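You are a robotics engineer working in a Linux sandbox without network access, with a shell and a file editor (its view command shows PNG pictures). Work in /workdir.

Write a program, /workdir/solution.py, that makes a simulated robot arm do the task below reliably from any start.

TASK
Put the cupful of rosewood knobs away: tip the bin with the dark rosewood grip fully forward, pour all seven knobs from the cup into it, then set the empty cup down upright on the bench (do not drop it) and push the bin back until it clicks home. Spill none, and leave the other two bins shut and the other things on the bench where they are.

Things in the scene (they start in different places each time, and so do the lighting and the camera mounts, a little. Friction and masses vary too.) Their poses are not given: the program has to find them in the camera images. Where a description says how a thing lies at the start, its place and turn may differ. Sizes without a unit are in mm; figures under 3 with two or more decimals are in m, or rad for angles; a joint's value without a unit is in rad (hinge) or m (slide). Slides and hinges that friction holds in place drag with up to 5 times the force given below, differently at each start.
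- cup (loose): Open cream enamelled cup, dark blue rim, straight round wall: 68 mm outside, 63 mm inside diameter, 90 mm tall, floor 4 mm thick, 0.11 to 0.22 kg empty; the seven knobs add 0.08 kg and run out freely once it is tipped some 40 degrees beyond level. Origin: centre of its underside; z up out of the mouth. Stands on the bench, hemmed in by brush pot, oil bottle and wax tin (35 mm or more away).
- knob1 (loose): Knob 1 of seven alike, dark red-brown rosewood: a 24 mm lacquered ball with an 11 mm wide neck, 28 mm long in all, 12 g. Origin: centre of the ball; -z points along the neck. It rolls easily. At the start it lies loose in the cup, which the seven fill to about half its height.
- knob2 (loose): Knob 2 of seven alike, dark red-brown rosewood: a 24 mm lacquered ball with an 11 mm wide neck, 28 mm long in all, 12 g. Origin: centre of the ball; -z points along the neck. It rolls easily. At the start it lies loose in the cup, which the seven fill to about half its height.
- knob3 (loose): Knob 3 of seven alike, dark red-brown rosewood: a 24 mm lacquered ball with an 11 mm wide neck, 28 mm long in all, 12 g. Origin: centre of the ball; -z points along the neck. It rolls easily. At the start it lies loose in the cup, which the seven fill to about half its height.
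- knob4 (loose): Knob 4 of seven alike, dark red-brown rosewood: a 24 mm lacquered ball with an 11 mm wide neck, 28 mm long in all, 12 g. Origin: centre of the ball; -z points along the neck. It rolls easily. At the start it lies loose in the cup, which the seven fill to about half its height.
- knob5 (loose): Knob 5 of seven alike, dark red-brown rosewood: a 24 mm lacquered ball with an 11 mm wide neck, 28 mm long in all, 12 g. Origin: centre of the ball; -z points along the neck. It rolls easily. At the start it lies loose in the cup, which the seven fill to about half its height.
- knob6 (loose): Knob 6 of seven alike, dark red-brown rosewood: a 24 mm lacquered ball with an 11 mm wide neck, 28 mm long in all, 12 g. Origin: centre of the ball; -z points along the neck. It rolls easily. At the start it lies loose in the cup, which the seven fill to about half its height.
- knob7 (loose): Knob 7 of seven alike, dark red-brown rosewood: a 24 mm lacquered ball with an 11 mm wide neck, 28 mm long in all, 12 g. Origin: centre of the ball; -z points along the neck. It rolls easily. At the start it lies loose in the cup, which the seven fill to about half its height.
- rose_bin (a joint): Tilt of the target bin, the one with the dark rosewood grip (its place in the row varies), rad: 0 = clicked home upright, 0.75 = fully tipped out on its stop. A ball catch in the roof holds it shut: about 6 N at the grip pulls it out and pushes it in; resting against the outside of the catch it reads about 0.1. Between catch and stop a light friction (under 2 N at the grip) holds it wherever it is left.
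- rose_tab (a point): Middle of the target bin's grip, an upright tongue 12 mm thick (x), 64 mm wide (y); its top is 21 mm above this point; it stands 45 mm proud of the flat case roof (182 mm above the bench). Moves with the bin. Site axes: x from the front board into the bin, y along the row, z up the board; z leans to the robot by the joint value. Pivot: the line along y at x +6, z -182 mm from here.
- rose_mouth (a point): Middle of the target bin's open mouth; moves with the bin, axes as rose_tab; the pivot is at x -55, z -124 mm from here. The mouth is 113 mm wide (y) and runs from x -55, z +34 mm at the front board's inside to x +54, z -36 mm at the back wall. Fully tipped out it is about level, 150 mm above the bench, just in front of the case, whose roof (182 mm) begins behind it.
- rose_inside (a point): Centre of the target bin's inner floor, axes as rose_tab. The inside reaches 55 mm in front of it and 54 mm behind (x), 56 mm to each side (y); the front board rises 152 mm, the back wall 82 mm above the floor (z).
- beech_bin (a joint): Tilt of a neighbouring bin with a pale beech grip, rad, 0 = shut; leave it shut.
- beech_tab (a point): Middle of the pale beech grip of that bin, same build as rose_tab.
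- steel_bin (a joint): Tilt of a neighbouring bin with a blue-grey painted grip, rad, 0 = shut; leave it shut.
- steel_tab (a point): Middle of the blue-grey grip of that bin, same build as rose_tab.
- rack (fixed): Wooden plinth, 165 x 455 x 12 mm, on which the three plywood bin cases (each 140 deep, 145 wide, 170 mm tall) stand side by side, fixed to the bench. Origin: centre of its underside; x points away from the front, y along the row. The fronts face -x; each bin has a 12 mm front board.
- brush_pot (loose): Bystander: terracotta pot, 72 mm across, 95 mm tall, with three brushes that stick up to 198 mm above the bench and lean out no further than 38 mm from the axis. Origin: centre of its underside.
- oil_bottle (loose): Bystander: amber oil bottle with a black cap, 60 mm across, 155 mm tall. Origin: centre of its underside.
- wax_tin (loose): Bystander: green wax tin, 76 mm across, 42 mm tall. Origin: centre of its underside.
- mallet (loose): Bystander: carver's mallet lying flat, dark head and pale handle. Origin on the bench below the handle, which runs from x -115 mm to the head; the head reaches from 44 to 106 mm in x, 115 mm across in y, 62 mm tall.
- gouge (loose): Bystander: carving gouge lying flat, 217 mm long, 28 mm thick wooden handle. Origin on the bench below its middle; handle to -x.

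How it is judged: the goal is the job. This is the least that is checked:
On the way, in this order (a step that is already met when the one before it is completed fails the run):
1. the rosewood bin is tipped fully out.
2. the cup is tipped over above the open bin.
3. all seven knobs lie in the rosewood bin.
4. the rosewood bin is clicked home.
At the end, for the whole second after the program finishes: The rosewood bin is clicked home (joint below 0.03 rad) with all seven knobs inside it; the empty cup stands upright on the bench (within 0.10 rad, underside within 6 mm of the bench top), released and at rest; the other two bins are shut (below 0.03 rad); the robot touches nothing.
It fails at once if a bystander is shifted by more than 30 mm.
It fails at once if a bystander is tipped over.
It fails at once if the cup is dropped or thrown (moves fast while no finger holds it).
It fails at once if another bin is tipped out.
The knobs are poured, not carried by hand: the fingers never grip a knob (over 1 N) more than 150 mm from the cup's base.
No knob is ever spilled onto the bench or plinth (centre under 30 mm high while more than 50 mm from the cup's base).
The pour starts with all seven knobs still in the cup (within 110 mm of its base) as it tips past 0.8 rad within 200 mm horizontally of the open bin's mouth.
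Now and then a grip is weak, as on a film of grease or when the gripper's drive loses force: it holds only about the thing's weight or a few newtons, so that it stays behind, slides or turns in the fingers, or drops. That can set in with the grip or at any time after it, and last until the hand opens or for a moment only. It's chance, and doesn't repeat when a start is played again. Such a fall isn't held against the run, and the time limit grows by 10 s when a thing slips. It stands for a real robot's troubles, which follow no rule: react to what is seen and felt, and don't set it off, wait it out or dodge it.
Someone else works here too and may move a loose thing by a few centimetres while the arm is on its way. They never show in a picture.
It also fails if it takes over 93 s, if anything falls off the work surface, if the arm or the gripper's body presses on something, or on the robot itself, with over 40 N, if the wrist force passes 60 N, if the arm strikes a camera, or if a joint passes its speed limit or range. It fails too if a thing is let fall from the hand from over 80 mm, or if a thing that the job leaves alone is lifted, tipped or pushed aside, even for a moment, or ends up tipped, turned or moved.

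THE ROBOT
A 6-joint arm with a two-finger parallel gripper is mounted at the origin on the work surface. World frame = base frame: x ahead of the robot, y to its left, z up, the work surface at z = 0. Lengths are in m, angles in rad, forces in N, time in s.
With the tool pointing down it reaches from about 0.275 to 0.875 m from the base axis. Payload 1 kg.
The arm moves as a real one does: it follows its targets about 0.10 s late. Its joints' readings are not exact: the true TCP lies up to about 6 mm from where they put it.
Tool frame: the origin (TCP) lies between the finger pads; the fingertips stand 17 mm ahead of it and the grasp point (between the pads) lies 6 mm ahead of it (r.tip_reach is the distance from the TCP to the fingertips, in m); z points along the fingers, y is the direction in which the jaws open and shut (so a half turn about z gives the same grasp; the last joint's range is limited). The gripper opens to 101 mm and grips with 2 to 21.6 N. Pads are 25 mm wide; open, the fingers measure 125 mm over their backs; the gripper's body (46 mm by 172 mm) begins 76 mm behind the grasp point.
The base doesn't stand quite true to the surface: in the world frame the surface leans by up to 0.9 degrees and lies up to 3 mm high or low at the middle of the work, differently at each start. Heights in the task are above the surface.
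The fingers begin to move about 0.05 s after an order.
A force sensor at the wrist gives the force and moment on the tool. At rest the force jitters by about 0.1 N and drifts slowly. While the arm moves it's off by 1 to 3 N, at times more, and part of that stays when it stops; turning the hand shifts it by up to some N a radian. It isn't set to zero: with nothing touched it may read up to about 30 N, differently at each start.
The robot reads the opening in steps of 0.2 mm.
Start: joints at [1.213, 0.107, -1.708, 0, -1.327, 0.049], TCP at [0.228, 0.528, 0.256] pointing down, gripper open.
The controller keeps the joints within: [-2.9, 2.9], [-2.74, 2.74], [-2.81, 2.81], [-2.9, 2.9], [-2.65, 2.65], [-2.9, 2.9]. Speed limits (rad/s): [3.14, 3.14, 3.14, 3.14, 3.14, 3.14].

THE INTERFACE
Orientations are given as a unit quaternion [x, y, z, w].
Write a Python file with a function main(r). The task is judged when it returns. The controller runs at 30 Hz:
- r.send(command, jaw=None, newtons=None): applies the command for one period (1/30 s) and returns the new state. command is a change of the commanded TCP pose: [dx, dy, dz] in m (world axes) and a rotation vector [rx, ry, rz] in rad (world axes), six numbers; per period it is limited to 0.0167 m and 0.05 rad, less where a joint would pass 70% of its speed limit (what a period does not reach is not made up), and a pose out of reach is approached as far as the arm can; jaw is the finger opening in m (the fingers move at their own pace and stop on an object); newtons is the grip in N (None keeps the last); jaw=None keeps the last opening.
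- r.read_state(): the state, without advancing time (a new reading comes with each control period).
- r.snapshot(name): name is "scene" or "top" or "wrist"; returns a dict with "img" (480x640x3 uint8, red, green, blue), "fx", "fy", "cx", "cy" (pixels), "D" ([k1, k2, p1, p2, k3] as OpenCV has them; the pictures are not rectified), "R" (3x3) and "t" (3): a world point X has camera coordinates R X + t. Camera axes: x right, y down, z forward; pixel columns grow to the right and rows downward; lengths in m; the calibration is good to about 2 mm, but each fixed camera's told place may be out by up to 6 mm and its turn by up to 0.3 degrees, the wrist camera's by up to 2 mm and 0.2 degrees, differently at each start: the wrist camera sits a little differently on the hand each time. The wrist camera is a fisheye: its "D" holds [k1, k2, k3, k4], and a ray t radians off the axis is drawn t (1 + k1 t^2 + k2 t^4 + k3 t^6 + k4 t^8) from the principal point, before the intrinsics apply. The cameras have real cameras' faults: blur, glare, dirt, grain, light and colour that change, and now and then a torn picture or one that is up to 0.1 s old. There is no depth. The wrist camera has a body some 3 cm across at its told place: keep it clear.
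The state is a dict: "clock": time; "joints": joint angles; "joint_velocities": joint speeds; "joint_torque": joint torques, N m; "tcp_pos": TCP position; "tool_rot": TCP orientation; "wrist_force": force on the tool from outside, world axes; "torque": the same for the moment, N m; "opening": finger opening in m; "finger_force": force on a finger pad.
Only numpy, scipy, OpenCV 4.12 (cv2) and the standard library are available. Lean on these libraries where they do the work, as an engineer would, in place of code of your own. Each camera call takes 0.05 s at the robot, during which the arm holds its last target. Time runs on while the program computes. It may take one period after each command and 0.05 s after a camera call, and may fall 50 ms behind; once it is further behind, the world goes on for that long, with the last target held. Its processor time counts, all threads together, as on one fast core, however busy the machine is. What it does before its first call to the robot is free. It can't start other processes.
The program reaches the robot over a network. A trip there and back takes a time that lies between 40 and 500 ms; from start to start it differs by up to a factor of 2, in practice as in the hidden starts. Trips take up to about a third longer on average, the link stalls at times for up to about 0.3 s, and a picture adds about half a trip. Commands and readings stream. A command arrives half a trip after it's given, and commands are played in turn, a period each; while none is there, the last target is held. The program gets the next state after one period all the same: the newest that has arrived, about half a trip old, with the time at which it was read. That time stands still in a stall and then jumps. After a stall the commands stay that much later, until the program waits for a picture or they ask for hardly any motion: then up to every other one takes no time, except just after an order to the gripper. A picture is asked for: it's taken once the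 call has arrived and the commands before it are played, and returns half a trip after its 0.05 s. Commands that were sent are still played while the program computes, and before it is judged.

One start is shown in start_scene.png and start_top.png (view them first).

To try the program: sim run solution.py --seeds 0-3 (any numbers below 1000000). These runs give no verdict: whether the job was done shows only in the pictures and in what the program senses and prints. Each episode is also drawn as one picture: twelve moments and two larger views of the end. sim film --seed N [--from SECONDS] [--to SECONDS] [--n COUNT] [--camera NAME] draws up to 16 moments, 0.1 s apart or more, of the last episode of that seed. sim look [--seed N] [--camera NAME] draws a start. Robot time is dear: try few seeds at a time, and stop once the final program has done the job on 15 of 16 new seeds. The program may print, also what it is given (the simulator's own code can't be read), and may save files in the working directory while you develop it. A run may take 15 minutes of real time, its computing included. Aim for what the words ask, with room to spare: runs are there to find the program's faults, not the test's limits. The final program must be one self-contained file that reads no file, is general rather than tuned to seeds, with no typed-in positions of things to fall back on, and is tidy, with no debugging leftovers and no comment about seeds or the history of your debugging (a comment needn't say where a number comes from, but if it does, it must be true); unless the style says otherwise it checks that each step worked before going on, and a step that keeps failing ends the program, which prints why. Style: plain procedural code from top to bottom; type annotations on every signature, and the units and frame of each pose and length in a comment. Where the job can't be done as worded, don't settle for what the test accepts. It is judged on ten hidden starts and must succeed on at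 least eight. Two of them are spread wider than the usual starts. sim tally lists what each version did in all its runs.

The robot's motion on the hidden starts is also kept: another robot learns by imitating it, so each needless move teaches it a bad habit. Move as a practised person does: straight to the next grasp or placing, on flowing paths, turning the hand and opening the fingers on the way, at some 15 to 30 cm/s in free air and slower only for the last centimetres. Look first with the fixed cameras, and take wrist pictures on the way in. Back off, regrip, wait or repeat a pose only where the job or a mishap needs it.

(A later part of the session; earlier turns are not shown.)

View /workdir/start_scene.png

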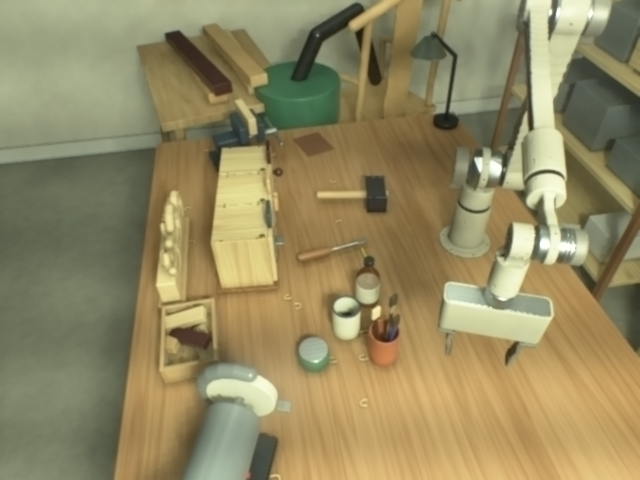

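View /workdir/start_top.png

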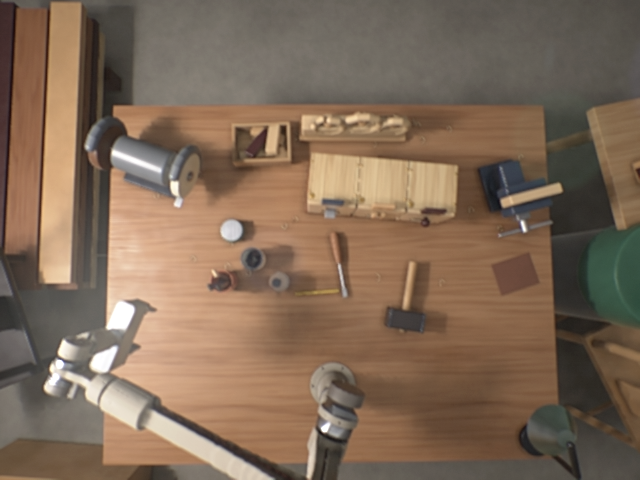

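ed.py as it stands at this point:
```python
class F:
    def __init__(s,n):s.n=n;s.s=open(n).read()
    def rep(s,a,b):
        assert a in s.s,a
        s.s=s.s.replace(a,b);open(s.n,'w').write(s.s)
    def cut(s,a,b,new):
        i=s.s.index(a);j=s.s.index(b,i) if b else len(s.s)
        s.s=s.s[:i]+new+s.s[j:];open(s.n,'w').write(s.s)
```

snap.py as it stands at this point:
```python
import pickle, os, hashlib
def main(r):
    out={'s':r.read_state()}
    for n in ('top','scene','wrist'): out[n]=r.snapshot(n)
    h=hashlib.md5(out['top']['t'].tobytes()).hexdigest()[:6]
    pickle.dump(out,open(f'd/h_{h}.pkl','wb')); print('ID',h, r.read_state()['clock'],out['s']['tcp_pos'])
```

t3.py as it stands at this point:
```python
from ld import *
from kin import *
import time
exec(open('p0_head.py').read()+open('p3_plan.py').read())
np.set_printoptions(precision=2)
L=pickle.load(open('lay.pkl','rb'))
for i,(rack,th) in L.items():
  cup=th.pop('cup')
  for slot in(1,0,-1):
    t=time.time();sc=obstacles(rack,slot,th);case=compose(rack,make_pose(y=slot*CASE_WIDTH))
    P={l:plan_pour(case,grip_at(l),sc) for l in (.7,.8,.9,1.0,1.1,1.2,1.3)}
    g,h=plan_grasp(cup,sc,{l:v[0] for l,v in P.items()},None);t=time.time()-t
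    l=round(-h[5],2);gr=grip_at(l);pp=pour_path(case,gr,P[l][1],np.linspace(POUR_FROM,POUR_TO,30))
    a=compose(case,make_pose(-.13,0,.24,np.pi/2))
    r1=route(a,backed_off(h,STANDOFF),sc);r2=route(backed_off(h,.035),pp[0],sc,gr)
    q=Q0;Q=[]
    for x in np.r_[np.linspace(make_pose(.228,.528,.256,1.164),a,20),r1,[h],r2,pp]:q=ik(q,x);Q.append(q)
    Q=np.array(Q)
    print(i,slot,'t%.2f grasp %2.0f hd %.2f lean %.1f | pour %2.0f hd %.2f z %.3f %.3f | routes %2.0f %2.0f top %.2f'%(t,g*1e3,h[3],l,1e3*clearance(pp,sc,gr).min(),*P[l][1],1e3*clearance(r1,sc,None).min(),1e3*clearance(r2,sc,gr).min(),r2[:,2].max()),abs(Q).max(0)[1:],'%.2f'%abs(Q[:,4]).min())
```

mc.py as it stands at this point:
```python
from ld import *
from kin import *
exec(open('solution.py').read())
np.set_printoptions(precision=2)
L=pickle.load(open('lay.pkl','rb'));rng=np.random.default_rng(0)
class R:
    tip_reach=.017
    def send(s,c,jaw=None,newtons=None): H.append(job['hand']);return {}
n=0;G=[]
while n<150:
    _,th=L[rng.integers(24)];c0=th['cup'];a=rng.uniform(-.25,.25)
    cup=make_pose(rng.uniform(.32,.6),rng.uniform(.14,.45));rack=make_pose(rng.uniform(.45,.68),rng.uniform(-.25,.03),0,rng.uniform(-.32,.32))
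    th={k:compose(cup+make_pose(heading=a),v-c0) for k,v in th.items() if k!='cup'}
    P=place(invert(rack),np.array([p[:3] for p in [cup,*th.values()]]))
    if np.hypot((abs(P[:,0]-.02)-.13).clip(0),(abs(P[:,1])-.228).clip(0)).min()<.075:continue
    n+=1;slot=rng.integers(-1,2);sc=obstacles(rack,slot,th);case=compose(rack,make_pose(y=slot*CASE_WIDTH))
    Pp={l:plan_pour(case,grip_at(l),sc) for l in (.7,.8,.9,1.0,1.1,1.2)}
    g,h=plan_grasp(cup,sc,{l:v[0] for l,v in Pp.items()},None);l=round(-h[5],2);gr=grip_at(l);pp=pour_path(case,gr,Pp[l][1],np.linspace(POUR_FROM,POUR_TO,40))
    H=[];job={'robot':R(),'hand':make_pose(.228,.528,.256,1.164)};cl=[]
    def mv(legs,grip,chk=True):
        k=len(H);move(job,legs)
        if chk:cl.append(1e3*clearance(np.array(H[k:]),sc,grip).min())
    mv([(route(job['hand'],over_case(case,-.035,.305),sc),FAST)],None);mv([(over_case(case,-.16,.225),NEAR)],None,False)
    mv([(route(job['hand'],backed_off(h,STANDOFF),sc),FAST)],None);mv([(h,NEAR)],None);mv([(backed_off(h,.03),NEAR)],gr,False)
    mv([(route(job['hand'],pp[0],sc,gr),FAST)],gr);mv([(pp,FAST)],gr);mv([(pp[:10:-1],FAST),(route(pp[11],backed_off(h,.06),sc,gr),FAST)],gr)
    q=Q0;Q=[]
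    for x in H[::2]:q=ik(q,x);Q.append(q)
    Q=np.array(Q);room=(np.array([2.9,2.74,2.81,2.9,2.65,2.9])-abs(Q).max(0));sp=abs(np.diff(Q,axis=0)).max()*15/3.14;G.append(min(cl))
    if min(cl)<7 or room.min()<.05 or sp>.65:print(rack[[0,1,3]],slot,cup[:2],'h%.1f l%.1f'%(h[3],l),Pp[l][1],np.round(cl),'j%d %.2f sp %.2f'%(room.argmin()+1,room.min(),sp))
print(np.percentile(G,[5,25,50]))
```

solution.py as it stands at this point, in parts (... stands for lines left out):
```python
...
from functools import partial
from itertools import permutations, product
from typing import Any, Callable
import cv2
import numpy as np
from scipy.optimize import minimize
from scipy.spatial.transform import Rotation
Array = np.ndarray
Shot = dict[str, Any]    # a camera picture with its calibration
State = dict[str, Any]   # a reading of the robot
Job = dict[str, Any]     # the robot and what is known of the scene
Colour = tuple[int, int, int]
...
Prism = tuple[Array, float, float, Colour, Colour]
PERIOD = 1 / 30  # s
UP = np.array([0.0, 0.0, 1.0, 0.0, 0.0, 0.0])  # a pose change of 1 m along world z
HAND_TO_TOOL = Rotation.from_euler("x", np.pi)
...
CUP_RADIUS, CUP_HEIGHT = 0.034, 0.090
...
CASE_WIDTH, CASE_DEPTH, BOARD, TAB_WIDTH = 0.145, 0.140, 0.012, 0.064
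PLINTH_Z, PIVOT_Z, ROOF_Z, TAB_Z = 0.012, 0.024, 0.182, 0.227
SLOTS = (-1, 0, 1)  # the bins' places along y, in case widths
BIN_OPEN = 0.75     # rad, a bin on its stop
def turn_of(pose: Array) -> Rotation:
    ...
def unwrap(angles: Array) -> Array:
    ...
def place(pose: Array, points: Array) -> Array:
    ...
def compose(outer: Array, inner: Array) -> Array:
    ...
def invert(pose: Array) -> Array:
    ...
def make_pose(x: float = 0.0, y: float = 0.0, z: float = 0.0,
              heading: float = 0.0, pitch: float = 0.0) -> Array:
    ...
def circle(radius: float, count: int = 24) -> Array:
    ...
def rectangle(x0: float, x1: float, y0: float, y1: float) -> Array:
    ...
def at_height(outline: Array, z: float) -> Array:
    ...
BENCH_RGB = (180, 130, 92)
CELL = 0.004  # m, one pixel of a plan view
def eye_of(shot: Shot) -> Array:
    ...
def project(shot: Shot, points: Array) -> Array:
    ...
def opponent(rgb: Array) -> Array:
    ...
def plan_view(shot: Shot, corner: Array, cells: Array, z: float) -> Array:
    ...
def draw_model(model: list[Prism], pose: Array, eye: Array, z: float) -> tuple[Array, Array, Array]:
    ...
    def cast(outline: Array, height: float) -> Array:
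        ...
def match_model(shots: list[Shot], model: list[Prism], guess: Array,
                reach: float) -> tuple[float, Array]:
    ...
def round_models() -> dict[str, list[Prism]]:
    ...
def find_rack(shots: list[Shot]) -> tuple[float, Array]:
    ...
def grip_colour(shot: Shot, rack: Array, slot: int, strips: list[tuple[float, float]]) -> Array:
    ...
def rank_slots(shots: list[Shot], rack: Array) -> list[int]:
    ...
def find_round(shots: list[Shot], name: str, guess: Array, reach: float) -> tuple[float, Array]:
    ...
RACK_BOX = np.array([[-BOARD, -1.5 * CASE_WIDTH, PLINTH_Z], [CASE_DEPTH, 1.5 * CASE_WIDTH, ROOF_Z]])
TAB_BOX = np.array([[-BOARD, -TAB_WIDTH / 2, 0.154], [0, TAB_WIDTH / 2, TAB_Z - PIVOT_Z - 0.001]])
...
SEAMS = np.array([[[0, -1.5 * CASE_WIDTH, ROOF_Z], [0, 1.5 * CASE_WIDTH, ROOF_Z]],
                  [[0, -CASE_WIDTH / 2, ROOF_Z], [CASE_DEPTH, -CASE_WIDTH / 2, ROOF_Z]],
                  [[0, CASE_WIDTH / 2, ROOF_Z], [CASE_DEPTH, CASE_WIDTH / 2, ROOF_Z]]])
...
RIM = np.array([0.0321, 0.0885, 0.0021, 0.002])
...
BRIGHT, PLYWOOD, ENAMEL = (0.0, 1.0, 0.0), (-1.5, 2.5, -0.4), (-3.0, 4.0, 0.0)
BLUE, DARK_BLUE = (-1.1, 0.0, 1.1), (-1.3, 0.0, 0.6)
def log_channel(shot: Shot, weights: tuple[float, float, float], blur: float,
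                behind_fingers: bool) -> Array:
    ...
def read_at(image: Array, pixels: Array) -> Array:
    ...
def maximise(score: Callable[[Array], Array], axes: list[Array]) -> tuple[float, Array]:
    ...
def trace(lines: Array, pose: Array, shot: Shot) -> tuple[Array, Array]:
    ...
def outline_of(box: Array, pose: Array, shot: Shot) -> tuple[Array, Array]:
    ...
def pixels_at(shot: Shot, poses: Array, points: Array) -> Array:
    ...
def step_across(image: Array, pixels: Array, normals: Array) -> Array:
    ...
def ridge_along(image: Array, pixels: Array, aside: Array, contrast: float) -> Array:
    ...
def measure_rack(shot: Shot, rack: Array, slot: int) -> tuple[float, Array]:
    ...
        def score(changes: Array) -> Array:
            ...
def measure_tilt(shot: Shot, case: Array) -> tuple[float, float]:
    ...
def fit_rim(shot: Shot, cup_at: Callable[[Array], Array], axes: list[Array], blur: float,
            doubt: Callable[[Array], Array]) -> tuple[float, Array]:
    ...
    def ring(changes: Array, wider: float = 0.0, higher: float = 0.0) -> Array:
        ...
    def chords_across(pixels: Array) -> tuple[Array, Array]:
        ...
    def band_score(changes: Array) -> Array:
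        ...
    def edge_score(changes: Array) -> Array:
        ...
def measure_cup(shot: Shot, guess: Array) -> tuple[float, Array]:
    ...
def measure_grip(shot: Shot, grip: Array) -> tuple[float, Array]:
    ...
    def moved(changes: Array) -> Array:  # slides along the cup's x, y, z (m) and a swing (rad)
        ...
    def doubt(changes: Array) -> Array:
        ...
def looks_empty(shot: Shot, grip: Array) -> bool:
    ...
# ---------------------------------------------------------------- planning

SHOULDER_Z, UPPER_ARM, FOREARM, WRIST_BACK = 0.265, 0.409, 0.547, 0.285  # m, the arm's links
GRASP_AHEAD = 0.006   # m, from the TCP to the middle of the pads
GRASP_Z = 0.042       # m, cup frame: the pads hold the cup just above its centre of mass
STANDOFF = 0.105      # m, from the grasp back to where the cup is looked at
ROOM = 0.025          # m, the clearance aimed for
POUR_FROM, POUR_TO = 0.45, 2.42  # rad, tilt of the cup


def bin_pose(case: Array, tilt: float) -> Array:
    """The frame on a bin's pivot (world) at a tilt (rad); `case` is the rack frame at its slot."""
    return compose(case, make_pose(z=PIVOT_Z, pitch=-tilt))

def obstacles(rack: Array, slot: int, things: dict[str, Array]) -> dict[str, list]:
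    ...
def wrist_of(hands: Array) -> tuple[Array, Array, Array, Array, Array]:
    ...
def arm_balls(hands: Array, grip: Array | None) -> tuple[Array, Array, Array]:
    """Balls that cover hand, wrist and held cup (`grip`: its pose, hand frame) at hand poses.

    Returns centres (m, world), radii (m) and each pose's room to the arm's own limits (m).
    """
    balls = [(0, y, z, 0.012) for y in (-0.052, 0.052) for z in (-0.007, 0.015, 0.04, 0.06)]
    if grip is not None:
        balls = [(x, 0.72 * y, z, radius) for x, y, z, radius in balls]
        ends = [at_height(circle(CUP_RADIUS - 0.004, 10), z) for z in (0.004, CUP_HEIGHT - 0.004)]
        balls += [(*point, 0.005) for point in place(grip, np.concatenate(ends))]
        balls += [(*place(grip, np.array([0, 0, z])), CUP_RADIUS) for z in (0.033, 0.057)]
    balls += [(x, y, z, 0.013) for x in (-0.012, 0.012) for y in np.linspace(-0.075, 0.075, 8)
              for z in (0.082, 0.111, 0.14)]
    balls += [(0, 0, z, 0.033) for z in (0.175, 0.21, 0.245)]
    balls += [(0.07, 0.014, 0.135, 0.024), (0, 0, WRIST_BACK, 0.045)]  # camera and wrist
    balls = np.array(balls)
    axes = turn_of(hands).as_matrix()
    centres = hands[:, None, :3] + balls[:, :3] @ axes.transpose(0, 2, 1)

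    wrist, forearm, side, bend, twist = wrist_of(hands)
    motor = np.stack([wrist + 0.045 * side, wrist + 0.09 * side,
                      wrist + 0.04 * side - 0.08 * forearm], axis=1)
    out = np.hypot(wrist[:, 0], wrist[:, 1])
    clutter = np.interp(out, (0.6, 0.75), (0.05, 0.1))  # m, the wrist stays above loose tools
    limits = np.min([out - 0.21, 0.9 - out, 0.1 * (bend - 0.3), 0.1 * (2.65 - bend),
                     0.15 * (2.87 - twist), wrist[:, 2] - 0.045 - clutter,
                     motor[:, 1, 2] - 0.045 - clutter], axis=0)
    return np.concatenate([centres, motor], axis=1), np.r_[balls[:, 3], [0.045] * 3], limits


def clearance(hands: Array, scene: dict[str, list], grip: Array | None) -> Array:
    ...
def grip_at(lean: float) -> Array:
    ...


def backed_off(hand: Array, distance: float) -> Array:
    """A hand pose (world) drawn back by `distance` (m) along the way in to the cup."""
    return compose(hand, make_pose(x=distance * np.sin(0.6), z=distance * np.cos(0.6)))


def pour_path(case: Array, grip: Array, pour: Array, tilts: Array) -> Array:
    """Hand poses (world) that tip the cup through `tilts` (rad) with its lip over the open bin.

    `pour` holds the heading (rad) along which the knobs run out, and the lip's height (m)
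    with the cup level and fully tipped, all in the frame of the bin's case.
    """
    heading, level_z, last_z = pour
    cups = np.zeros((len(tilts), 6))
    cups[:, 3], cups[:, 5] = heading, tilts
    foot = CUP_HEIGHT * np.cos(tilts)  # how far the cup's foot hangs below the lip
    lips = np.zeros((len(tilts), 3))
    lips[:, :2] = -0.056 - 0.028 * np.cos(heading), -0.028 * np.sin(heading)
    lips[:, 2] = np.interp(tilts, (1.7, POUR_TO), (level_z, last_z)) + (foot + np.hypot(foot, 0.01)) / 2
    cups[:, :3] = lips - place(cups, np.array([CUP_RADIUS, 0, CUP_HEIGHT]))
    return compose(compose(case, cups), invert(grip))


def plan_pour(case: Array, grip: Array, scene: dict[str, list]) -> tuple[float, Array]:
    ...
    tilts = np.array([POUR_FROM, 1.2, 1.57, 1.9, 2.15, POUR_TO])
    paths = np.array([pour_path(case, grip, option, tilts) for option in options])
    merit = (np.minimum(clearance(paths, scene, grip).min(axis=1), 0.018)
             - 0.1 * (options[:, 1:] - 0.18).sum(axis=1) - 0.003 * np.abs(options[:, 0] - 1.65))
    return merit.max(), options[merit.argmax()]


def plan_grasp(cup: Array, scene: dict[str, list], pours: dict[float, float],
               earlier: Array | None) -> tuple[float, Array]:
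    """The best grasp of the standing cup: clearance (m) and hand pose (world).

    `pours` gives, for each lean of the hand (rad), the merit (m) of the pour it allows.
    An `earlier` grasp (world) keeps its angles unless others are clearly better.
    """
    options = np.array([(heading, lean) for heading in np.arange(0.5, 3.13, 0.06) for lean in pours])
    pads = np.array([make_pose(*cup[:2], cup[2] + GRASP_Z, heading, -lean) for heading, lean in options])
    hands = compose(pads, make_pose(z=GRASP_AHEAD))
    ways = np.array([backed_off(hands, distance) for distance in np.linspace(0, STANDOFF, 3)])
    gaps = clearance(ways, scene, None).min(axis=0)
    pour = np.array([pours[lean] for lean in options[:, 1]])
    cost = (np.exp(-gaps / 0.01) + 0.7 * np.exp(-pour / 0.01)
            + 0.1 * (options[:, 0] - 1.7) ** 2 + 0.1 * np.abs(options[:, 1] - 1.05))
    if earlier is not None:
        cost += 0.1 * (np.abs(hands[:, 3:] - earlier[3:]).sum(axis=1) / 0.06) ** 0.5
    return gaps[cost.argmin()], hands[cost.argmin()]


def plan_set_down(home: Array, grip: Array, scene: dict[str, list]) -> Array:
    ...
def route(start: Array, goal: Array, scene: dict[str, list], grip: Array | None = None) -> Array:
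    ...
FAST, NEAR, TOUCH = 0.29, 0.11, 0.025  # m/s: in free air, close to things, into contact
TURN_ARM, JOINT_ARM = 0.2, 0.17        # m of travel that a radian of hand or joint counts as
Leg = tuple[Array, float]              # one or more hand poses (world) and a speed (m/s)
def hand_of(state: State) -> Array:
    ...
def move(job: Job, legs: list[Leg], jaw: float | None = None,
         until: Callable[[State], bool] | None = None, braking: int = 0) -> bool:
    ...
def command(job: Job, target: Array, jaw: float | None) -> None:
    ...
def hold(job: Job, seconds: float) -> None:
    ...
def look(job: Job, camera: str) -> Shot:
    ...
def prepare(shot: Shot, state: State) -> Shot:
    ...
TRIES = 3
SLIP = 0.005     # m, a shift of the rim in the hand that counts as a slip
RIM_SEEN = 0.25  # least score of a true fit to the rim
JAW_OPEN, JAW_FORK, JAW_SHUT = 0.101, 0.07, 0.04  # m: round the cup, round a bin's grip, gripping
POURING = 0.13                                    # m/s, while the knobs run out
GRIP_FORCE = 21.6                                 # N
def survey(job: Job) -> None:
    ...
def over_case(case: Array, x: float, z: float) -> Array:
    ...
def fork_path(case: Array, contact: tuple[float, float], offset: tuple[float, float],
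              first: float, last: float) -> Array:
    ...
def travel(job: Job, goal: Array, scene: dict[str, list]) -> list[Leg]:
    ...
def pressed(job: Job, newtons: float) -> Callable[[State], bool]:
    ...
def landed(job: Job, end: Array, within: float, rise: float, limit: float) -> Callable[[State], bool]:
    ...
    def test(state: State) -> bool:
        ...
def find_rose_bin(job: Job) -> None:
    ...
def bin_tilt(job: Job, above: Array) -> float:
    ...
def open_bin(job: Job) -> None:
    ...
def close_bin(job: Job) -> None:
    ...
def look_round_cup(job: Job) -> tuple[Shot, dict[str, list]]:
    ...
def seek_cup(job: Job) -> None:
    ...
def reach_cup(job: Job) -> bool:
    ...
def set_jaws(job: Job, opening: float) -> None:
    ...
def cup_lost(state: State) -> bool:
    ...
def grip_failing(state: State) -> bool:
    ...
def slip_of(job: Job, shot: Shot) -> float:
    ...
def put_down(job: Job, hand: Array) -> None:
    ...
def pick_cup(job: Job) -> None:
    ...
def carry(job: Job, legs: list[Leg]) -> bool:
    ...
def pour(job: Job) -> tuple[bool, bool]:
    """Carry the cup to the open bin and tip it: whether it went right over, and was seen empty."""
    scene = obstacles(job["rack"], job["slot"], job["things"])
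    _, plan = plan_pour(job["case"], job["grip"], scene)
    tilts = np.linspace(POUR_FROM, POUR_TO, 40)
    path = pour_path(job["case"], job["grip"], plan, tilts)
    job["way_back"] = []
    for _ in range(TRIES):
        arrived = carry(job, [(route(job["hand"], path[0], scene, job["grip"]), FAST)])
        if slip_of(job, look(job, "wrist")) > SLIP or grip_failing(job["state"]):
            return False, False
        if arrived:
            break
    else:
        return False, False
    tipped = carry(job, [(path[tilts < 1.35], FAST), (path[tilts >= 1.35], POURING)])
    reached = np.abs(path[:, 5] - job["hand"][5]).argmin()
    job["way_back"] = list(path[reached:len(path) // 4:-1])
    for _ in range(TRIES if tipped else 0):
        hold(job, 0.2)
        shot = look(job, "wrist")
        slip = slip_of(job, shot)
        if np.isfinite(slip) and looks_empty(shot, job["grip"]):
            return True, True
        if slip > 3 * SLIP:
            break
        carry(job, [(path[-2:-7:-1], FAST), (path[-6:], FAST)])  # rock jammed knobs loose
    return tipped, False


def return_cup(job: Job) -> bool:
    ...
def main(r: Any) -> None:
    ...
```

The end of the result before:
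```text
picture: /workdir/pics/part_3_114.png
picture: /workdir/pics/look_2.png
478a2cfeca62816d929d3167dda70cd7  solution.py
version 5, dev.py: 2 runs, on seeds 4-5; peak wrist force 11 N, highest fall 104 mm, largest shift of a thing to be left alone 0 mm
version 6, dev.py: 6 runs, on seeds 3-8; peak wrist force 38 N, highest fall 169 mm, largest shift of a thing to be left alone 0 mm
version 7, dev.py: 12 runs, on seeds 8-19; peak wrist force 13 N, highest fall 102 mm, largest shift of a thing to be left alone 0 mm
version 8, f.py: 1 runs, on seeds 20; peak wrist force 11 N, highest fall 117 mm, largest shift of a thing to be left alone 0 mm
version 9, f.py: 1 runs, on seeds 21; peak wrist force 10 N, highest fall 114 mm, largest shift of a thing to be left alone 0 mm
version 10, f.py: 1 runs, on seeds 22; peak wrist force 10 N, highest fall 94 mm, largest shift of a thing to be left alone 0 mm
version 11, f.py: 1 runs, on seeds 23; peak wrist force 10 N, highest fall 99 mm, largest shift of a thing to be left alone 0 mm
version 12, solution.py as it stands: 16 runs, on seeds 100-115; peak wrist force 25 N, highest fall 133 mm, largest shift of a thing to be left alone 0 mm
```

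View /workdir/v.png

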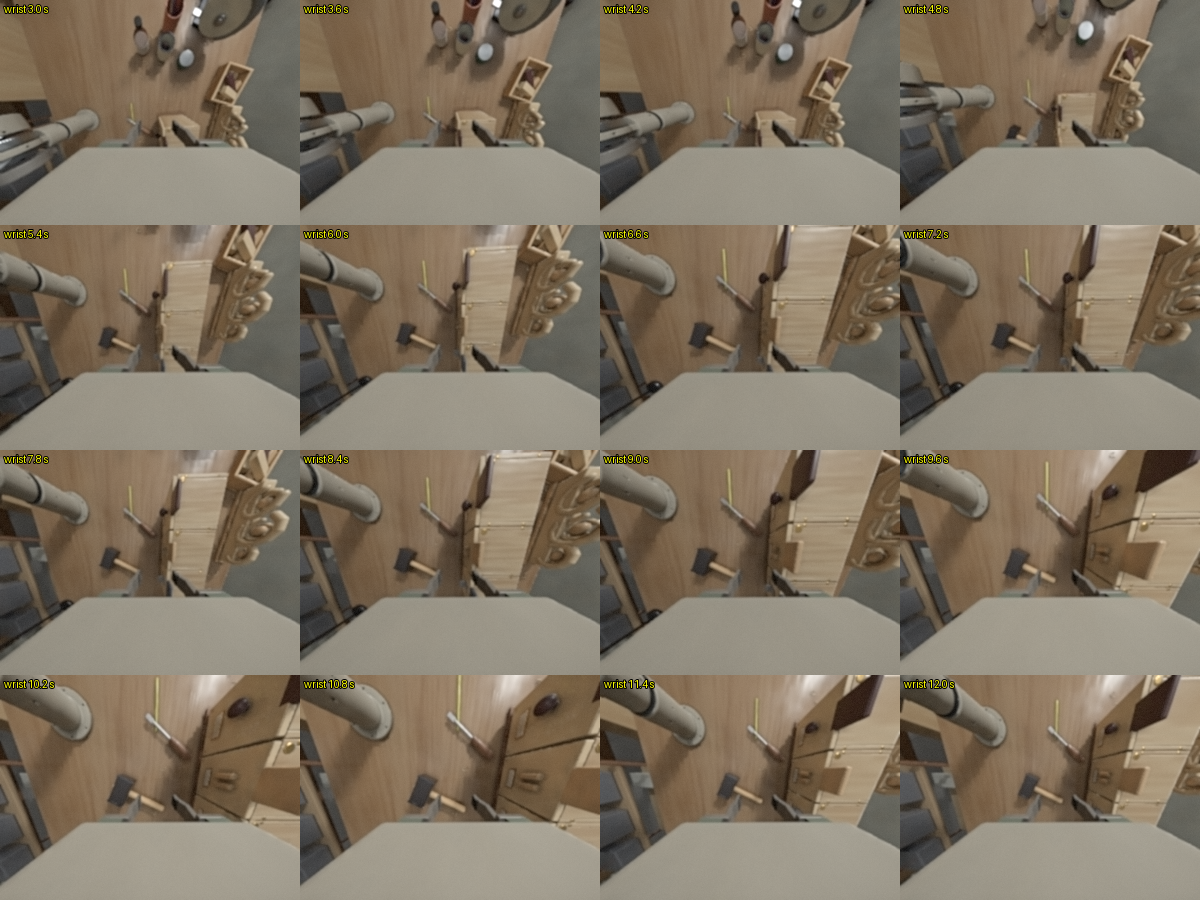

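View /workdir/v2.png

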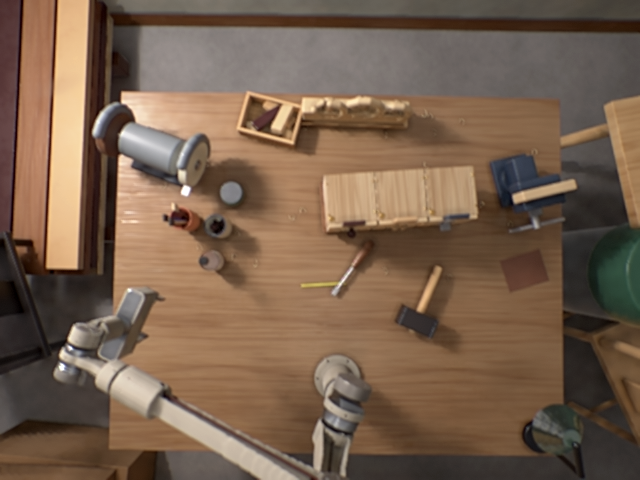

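```bash
cd /workdir; cp solution.py v12.py; mkdir -p bak; cp p?_*.py bak/; sim tally | head -5; python3 - <<'E'
from ed import F
f=F('p3_plan.py')
f.cut("def pour_path(","def plan_grasp(",'''def pour_path(case: Array, grip: Array, pours: Array, tilts: Array) -> Array:
    """For each pour, hand poses (world) that tip the cup through `tilts` (rad) over the open bin.

    A pour is a row of four figures in the case frame: the heading (rad) along which the knobs
    run out, the x (m) at which they land, and the lip's height (m) when level and fully tipped.
    """
    heading, aim_x, level_z, last_z = np.repeat(pours, len(tilts), axis=0).T
    cups = np.zeros((len(heading), 6))
    cups[:, 3], cups[:, 5] = heading, np.tile(tilts, len(pours))
    foot = CUP_HEIGHT * np.cos(cups[:, 5])  # m, how far the cup's foot hangs below the lip
    late = np.interp(cups[:, 5], (1.8, POUR_TO), (0, 1))
    lips = np.c_[aim_x - THROW * np.cos(heading), -THROW * np.sin(heading),
                 level_z + late * (last_z - level_z) + (foot + np.hypot(foot, 0.004)) / 2]
    cups[:, :3] = lips - place(cups, np.array([CUP_RADIUS, 0, CUP_HEIGHT]))
    return compose(compose(case, cups), invert(grip)).reshape(len(pours), len(tilts), 6)


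def plan_pour(case: Array, grip: Array, scene: dict[str, list]) -> tuple[float, Array]:
    """The best pour for a grip: its merit (m of clearance) and its figures for pour_path.

    The knobs are aimed high on the sloping front board, so that they fall little and roll the rest.
    """
    options = np.array([(heading, aim_x, 0.164, last_z) for heading in np.arange(1.4, 2.5, 0.15)
                        for aim_x in (-0.075, -0.082) for last_z in (0.155, 0.167, 0.179, 0.195, 0.22)])
    paths = pour_path(case, grip, options, np.array([1.2, 1.57, 1.9, 2.2, POUR_TO]))
    fall = options[:, 2:].max(axis=1) - (PIVOT_Z - options[:, 1] / np.tan(BIN_OPEN))
    gaps = clearance(paths, scene, grip).min(axis=1)
    merit = (np.minimum(gaps, 0.014) - 3 * (0.007 - gaps).clip(0) - 0.35 * (fall - 0.055).clip(0)
             - 0.002 * np.abs(options[:, 0] - 1.65))
    return merit.max(), options[merit.argmax()]


''')
f.rep("POUR_FROM, POUR_TO =","THROW = 0.03          # m, how far beyond the lip the knobs come down\nPOUR_FROM, POUR_TO =")
f.rep("(0.07, 0.014, 0.135, 0.024)","(0.07, 0.014, 0.133, 0.022)")
F('p5_job.py').rep('job["grip"], plan, tilts)','job["grip"], plan[None], tilts)[0]')
f=F('t3.py');f.rep("gr,P[l][1],np.linspace(POUR_FROM,POUR_TO,30))","gr,P[l][1][None],np.linspace(POUR_FROM,POUR_TO,30))[0]");f.rep("hd %.2f z %.3f","hd %.2f x %.3f z %.3f")
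f=F('mc.py');f.rep("gr,Pp[l][1],np.linspace(POUR_FROM,POUR_TO,40))","gr,Pp[l][1][None],np.linspace(POUR_FROM,POUR_TO,40))[0]")
E
OMP_NUM_THREADS=1 python3 t3.py; sim run snap.py --seeds 114 > snap7.log; cat snap7.log | grep ID
```

```text
version 1, probe.py: 1 runs, on seeds 0; peak wrist force 3 N, highest fall 0 mm, largest shift of a thing to be left alone 0 mm
version 2, snap.py: 24 runs, on seeds 0-23; peak wrist force 0 N, highest fall 0 mm, largest shift of a thing to be left alone 0 mm
version 3, dev.py: 4 runs, on seeds 1-4; peak wrist force 3 N, highest fall 0 mm, largest shift of a thing to be left alone 0 mm
version 4, dev.py: 2 runs, on seeds 4-5; peak wrist force 11 N, highest fall 0 mm, largest shift of a thing to be left alone 0 mm
version 5, dev.py: 2 runs, on seeds 4-5; peak wrist force 11 N, highest fall 104 mm, largest shift of a thing to be left alone 0 mm
0 1 t0.06 grasp 23 hd 2.48 lean 0.8 | pour 15 hd 1.55 x -0.082 z 0.164 0.179 | routes 37 21 top 0.27 [0.81 1.89 1.08 2.15 2.44] 1.22
0 0 t0.06 grasp 16 hd 2.90 lean 1.1 | pour 15 hd 1.40 x -0.082 z 0.164 0.167 | routes 30 19 top 0.27 [0.86 2.03 0.92 2.03 2.65] 1.25
0 -1 t0.06 grasp 24 hd 2.36 lean 0.9 | pour  9 hd 1.85 x -0.082 z 0.164 0.155 | routes 52 14 top 0.27 [0.58 2.13 1.49 1.66 2.43] 1.06
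1 1 t0.06 grasp 23 hd 1.52 lean 0.9 | pour 17 hd 1.70 x -0.082 z 0.164 0.167 | routes 35 19 top 0.27 [0.52 2.42 1.26 1.71 2.32] 0.96
1 0 t0.06 grasp 21 hd 1.28 lean 1.1 | pour 15 hd 1.40 x -0.082 z 0.164 0.167 | routes 27 23 top 0.27 [0.54 2.53 1.61 1.7  2.55] 1.00
1 -1 t0.06 grasp 21 hd 1.28 lean 1.1 | pour 15 hd 1.40 x -0.082 z 0.164 0.167 | routes 27 23 top 0.27 [0.54 2.53 1.61 1.77 2.55] 0.96
2 1 t0.06 grasp 16 hd 2.84 lean 1.1 | pour 17 hd 1.70 x -0.082 z 0.164 0.179 | routes 17 18 top 0.24 [1.03 1.97 0.93 2.14 2.55] 1.25
2 0 t0.06 grasp 16 hd 2.84 lean 1.1 | pour 15 hd 1.40 x -0.082 z 0.164 0.167 | routes 17 17 top 0.27 [1.03 2.11 0.88 2.14 2.55] 1.26
2 -1 t0.06 grasp 16 hd 2.84 lean 1.1 | pour 15 hd 1.40 x -0.082 z 0.164 0.167 | routes 17 19 top 0.31 [1.03 2.2  1.05 2.15 2.55] 1.23
3 1 t0.06 grasp  6 hd 2.90 lean 0.9 | pour 15 hd 1.40 x -0.082 z 0.164 0.179 | routes 14  7 top 0.24 [0.74 2.22 1.04 1.93 2.78] 1.27
3 0 t0.06 grasp  3 hd 2.96 lean 1.1 | pour 15 hd 1.40 x -0.082 z 0.164 0.167 | routes  5  5 top 0.31 [0.88 2.26 1.18 2.19 2.81] 1.15
3 -1 t0.06 grasp  3 hd 0.98 lean 1.3 | pour 17 hd 1.70 x -0.082 z 0.164 0.155 | routes  7  7 top 0.31 [0.68 2.5  1.79 2.01 2.77] 0.84
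4 1 t0.06 grasp 11 hd 2.84 lean 1.1 | pour 17 hd 1.70 x -0.082 z 0.164 0.155 | routes 15 16 top 0.24 [0.91 2.13 0.89 2.09 2.65] 1.27
4 0 t0.06 grasp 19 hd 0.98 lean 1.1 | pour 15 hd 1.40 x -0.082 z 0.164 0.167 | routes 24 19 top 0.24 [0.49 2.49 1.91 1.84 2.57] 0.80
4 -1 t0.06 grasp 19 hd 0.98 lean 1.1 | pour 15 hd 1.40 x -0.082 z 0.164 0.167 | routes 24 19 top 0.24 [0.61 2.49 1.91 1.65 2.57] 0.81
5 1 t0.06 grasp 16 hd 3.02 lean 1.1 | pour 14 hd 1.40 x -0.082 z 0.164 0.167 | routes 18 16 top 0.27 [1.01 2.01 0.8  2.18 2.65] 1.20
5 0 t0.06 grasp 16 hd 3.02 lean 1.1 | pour 15 hd 1.40 x -0.082 z 0.164 0.167 | routes 18 15 top 0.27 [1.01 2.07 0.93 2.2  2.65] 1.26
5 -1 t0.06 grasp 16 hd 3.02 lean 1.1 | pour 15 hd 1.40 x -0.082 z 0.164 0.167 | routes 18 17 top 0.31 [1.01 2.16 1.1  2.2  2.65] 1.21
6 1 t0.06 grasp 25 hd 2.06 lean 0.8 | pour 15 hd 1.55 x -0.082 z 0.164 0.179 | routes 45 21 top 0.27 [0.59 2.18 1.09 1.97 2.25] 1.27
6 0 t0.06 grasp 15 hd 2.36 lean 1.1 | pour 15 hd 1.40 x -0.082 z 0.164 0.167 | routes 19 23 top 0.31 [0.86 2.24 1.07 1.84 2.43] 1.21
6 -1 t0.06 grasp 15 hd 2.36 lean 1.1 | pour 15 hd 1.40 x -0.082 z 0.164 0.167 | routes 19 23 top 0.31 [0.86 2.28 1.3  1.88 2.43] 1.09
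7 1 t0.06 grasp  9 hd 2.96 lean 1.1 | pour 12 hd 1.70 x -0.082 z 0.164 0.179 | routes 12 11 top 0.27 [0.9  2.09 1.02 2.14 2.77] 1.24
7 0 t0.06 grasp 13 hd 1.34 lean 1.0 | pour 12 hd 1.40 x -0.082 z 0.164 0.179 | routes 23  9 top 0.27 [0.41 2.24 1.32 1.82 2.37] 1.03
7 -1 t0.06 grasp 16 hd 1.28 lean 1.2 | pour 14 hd 1.70 x -0.082 z 0.164 0.155 | routes 18 17 top 0.27 [0.51 2.28 1.51 1.81 2.58] 1.01
8 1 t0.06 grasp 29 hd 2.60 lean 0.9 | pour 17 hd 1.70 x -0.082 z 0.164 0.167 | routes 45 19 top 0.27 [0.71 2.24 1.11 1.83 2.45] 1.25
8 0 t0.06 grasp 16 hd 2.72 lean 1.1 | pour 15 hd 1.40 x -0.082 z 0.164 0.167 | routes 22 23 top 0.31 [0.87 2.23 1.06 1.94 2.52] 1.22
8 -1 t0.06 grasp 29 hd 2.60 lean 0.9 | pour  9 hd 1.85 x -0.082 z 0.164 0.155 | routes 46 14 top 0.31 [0.71 2.53 1.88 1.87 2.6 ] 0.79
9 1 t0.06 grasp 25 hd 2.72 lean 0.9 | pour 17 hd 1.70 x -0.082 z 0.164 0.167 | routes 54 19 top 0.27 [0.89 2.22 1.29 1.88 2.49] 1.16
9 0 t0.06 grasp 16 hd 2.72 lean 1.1 | pour 15 hd 1.40 x -0.082 z 0.164 0.167 | routes 62 23 top 0.31 [1.01 2.18 1.2  2.06 2.49] 1.15
9 -1 t0.06 grasp 25 hd 2.72 lean 0.9 | pour  9 hd 1.85 x -0.082 z 0.164 0.155 | routes 54 14 top 0.31 [0.89 2.37 2.06 1.93 2.62] 0.69
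10 1 t0.06 grasp 26 hd 2.06 lean 0.9 | pour 17 hd 1.70 x -0.082 z 0.164 0.167 | routes 51 19 top 0.24 [0.58 2.16 1.18 1.8  2.34] 1.22
10 0 t0.06 grasp 20 hd 1.04 lean 1.1 | pour 15 hd 1.40 x -0.082 z 0.164 0.167 | routes 32 23 top 0.24 [0.49 2.38 1.81 1.67 2.52] 0.87
10 -1 t0.06 grasp 20 hd 1.04 lean 1.1 | pour 15 hd 1.40 x -0.082 z 0.164 0.167 | routes 32 23 top 0.27 [0.59 2.38 1.81 1.7  2.52] 0.87
11 1 t0.06 grasp 19 hd 2.18 lean 1.0 | pour 16 hd 1.70 x -0.082 z 0.164 0.155 | routes 57 19 top 0.27 [0.75 2.19 1.04 1.8  2.36] 1.25
11 0 t0.06 grasp 16 hd 2.18 lean 1.1 | pour 15 hd 1.40 x -0.082 z 0.164 0.167 | routes 52 19 top 0.31 [0.81 2.28 1.01 1.74 2.39] 1.24
11 -1 t0.06 grasp 16 hd 2.18 lean 1.1 | pour 15 hd 1.40 x -0.082 z 0.164 0.167 | routes 52 19 top 0.31 [0.81 2.33 1.24 1.81 2.39] 1.12
12 1 t0.06 grasp 22 hd 2.54 lean 0.9 | pour 21 hd 1.40 x -0.082 z 0.164 0.167 | routes 57 23 top 0.24 [0.87 2.04 1.08 1.96 2.51] 1.26
12 0 t0.06 grasp 14 hd 2.48 lean 1.1 | pour 15 hd 1.40 x -0.082 z 0.164 0.167 | routes 29 19 top 0.27 [0.97 2.13 1.13 2.02 2.49] 1.22
12 -1 t0.06 grasp 22 hd 2.54 lean 0.9 | pour  9 hd 1.85 x -0.082 z 0.164 0.155 | routes 56 14 top 0.31 [0.87 2.2  1.85 1.93 2.51] 0.83
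13 1 t0.06 grasp 18 hd 1.40 lean 1.2 | pour 17 hd 1.70 x -0.082 z 0.164 0.155 | routes 18 17 top 0.27 [0.38 2.34 1.34 1.62 2.63] 1.21
13 0 t0.06 grasp 18 hd 1.46 lean 1.1 | pour 15 hd 1.40 x -0.082 z 0.164 0.167 | routes 29 23 top 0.27 [0.43 2.3  1.25 1.71 2.54] 1.22
13 -1 t0.06 grasp 19 hd 1.70 lean 1.1 | pour 15 hd 1.40 x -0.082 z 0.164 0.167 | routes 45 23 top 0.27 [0.47 2.18 1.27 1.72 2.54] 1.14
14 1 t0.06 grasp 22 hd 2.12 lean 0.9 | pour 17 hd 1.70 x -0.082 z 0.164 0.167 | routes 53 19 top 0.27 [0.6  2.18 1.42 1.64 2.32] 1.09
14 0 t0.06 grasp 16 hd 2.42 lean 1.1 | pour 15 hd 1.40 x -0.082 z 0.164 0.167 | routes 48 23 top 0.31 [0.83 2.14 1.29 1.87 2.45] 1.11
14 -1 t0.06 grasp 16 hd 2.42 lean 1.1 | pour 15 hd 1.40 x -0.082 z 0.164 0.167 | routes 48 23 top 0.31 [0.83 2.16 1.47 1.95 2.45] 1.01
15 1 t0.06 grasp 29 hd 2.00 lean 0.9 | pour 17 hd 1.70 x -0.082 z 0.164 0.167 | routes 62 19 top 0.27 [0.43 2.16 1.09 1.88 2.37] 1.18
15 0 t0.06 grasp 21 hd 1.22 lean 1.1 | pour 15 hd 1.40 x -0.082 z 0.164 0.167 | routes 24 23 top 0.27 [0.52 2.67 1.79 1.76 2.59] 0.92
15 -1 t0.06 grasp 21 hd 1.22 lean 1.1 | pour 15 hd 1.40 x -0.082 z 0.164 0.167 | routes 24 23 top 0.27 [0.6  2.67 1.79 1.68 2.59] 0.92
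16 1 t0.07 grasp 28 hd 2.18 lean 0.9 | pour 17 hd 1.70 x -0.082 z 0.164 0.167 | routes 58 19 top 0.24 [0.58 2.15 0.98 1.95 2.26] 1.25
16 0 t0.06 grasp 17 hd 1.28 lean 1.1 | pour 15 hd 1.40 x -0.082 z 0.164 0.167 | routes 30 23 top 0.27 [0.49 2.34 1.89 1.82 2.52] 0.80
16 -1 t0.08 grasp 17 hd 1.28 lean 1.1 | pour 15 hd 1.40 x -0.082 z 0.164 0.167 | routes 30 23 top 0.27 [0.58 2.35 1.89 1.64 2.52] 0.79
17 1 t0.06 grasp 27 hd 2.60 lean 0.8 | pour 13 hd 1.40 x -0.082 z 0.164 0.167 | routes 53 23 top 0.27 [0.78 1.95 1.05 2.12 2.46] 1.23
17 0 t0.06 grasp 16 hd 2.84 lean 1.1 | pour 15 hd 1.40 x -0.082 z 0.164 0.167 | routes 23 23 top 0.31 [1.04 2.06 1.02 2.15 2.57] 1.25
17 -1 t0.06 grasp 29 hd 2.84 lean 0.9 | pour  9 hd 1.85 x -0.082 z 0.164 0.155 | routes 41 14 top 0.27 [0.91 2.17 1.67 1.96 2.59] 0.94
18 1 t0.06 grasp 20 hd 2.90 lean 1.0 | pour 16 hd 1.55 x -0.082 z 0.164 0.155 | routes 35 21 top 0.27 [0.86 1.97 0.94 1.99 2.65] 1.25
18 0 t0.06 grasp 16 hd 2.90 lean 1.1 | pour 15 hd 1.40 x -0.082 z 0.164 0.167 | routes 22 23 top 0.27 [0.92 2.09 0.94 2.08 2.65] 1.25
18 -1 t0.06 grasp 25 hd 2.78 lean 0.9 | pour  9 hd 1.85 x -0.082 z 0.164 0.155 | routes 46 14 top 0.27 [0.77 2.22 1.56 1.85 2.59] 1.01
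19 1 t0.06 grasp 27 hd 2.48 lean 0.8 | pour 13 hd 1.40 x -0.082 z 0.164 0.167 | routes 50 23 top 0.27 [0.74 2.   0.99 2.15 2.47] 1.22
19 0 t0.06 grasp 16 hd 2.72 lean 1.1 | pour 15 hd 1.40 x -0.082 z 0.164 0.167 | routes 42 23 top 0.27 [0.79 2.12 0.97 1.94 2.62] 1.25
19 -1 t0.06 grasp 16 hd 2.72 lean 1.1 | pour 15 hd 1.40 x -0.082 z 0.164 0.167 | routes 42 23 top 0.27 [0.79 2.2  1.15 1.95 2.62] 1.19
20 1 t0.06 grasp 29 hd 2.24 lean 0.8 | pour 13 hd 1.40 x -0.082 z 0.164 0.167 | routes 49 23 top 0.27 [0.51 2.16 1.06 1.99 2.37] 1.27
20 0 t0.06 grasp 16 hd 2.54 lean 1.1 | pour 15 hd 1.40 x -0.082 z 0.164 0.167 | routes 35 18 top 0.27 [0.73 2.21 1.13 1.86 2.56] 1.19
20 -1 t0.06 grasp 24 hd 2.42 lean 0.9 | pour  9 hd 1.85 x -0.082 z 0.164 0.155 | routes 47 14 top 0.27 [0.57 2.42 1.94 1.79 2.59] 0.75
21 1 t0.06 grasp 16 hd 2.30 lean 1.1 | pour 17 hd 1.70 x -0.082 z 0.164 0.155 | routes 31 19 top 0.24 [0.7  2.22 1.04 1.7  2.45] 1.22
21 0 t0.06 grasp 16 hd 2.30 lean 1.1 | pour 15 hd 1.40 x -0.082 z 0.164 0.167 | routes 31 23 top 0.27 [0.7  2.29 1.08 1.71 2.45] 1.21
21 -1 t0.06 grasp 16 hd 2.30 lean 1.1 | pour 15 hd 1.40 x -0.082 z 0.164 0.167 | routes 31 23 top 0.31 [0.7  2.34 1.31 1.86 2.45] 1.08
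22 1 t0.06 grasp 29 hd 2.30 lean 0.9 | pour 17 hd 1.70 x -0.082 z 0.164 0.167 | routes 59 19 top 0.27 [0.52 2.01 1.28 1.75 2.37] 1.20
22 0 t0.06 grasp 18 hd 1.34 lean 1.1 | pour 15 hd 1.40 x -0.082 z 0.164 0.167 | routes 37 23 top 0.27 [0.42 2.42 1.73 1.65 2.53] 0.92
22 -1 t0.06 grasp 18 hd 1.34 lean 1.1 | pour 15 hd 1.40 x -0.082 z 0.164 0.167 | routes 37 23 top 0.27 [0.55 2.42 1.73 1.74 2.53] 0.92
23 1 t0.06 grasp 24 hd 2.72 lean 1.0 | pour 16 hd 1.70 x -0.082 z 0.164 0.155 | routes 28 19 top 0.27 [0.87 2.1  1.05 1.98 2.62] 1.25
23 0 t0.06 grasp 16 hd 2.72 lean 1.1 | pour 15 hd 1.40 x -0.082 z 0.164 0.167 | routes 18 23 top 0.31 [0.93 2.2  1.   2.1  2.62] 1.24
23 -1 t0.06 grasp 29 hd 2.72 lean 0.9 | pour  9 hd 1.85 x -0.082 z 0.164 0.155 | routes 36 14 top 0.31 [0.8  2.38 1.7  1.94 2.61] 0.90
    ID ab5bd3 0.425 [0.22481334 0.52261125 0.24801028]
```

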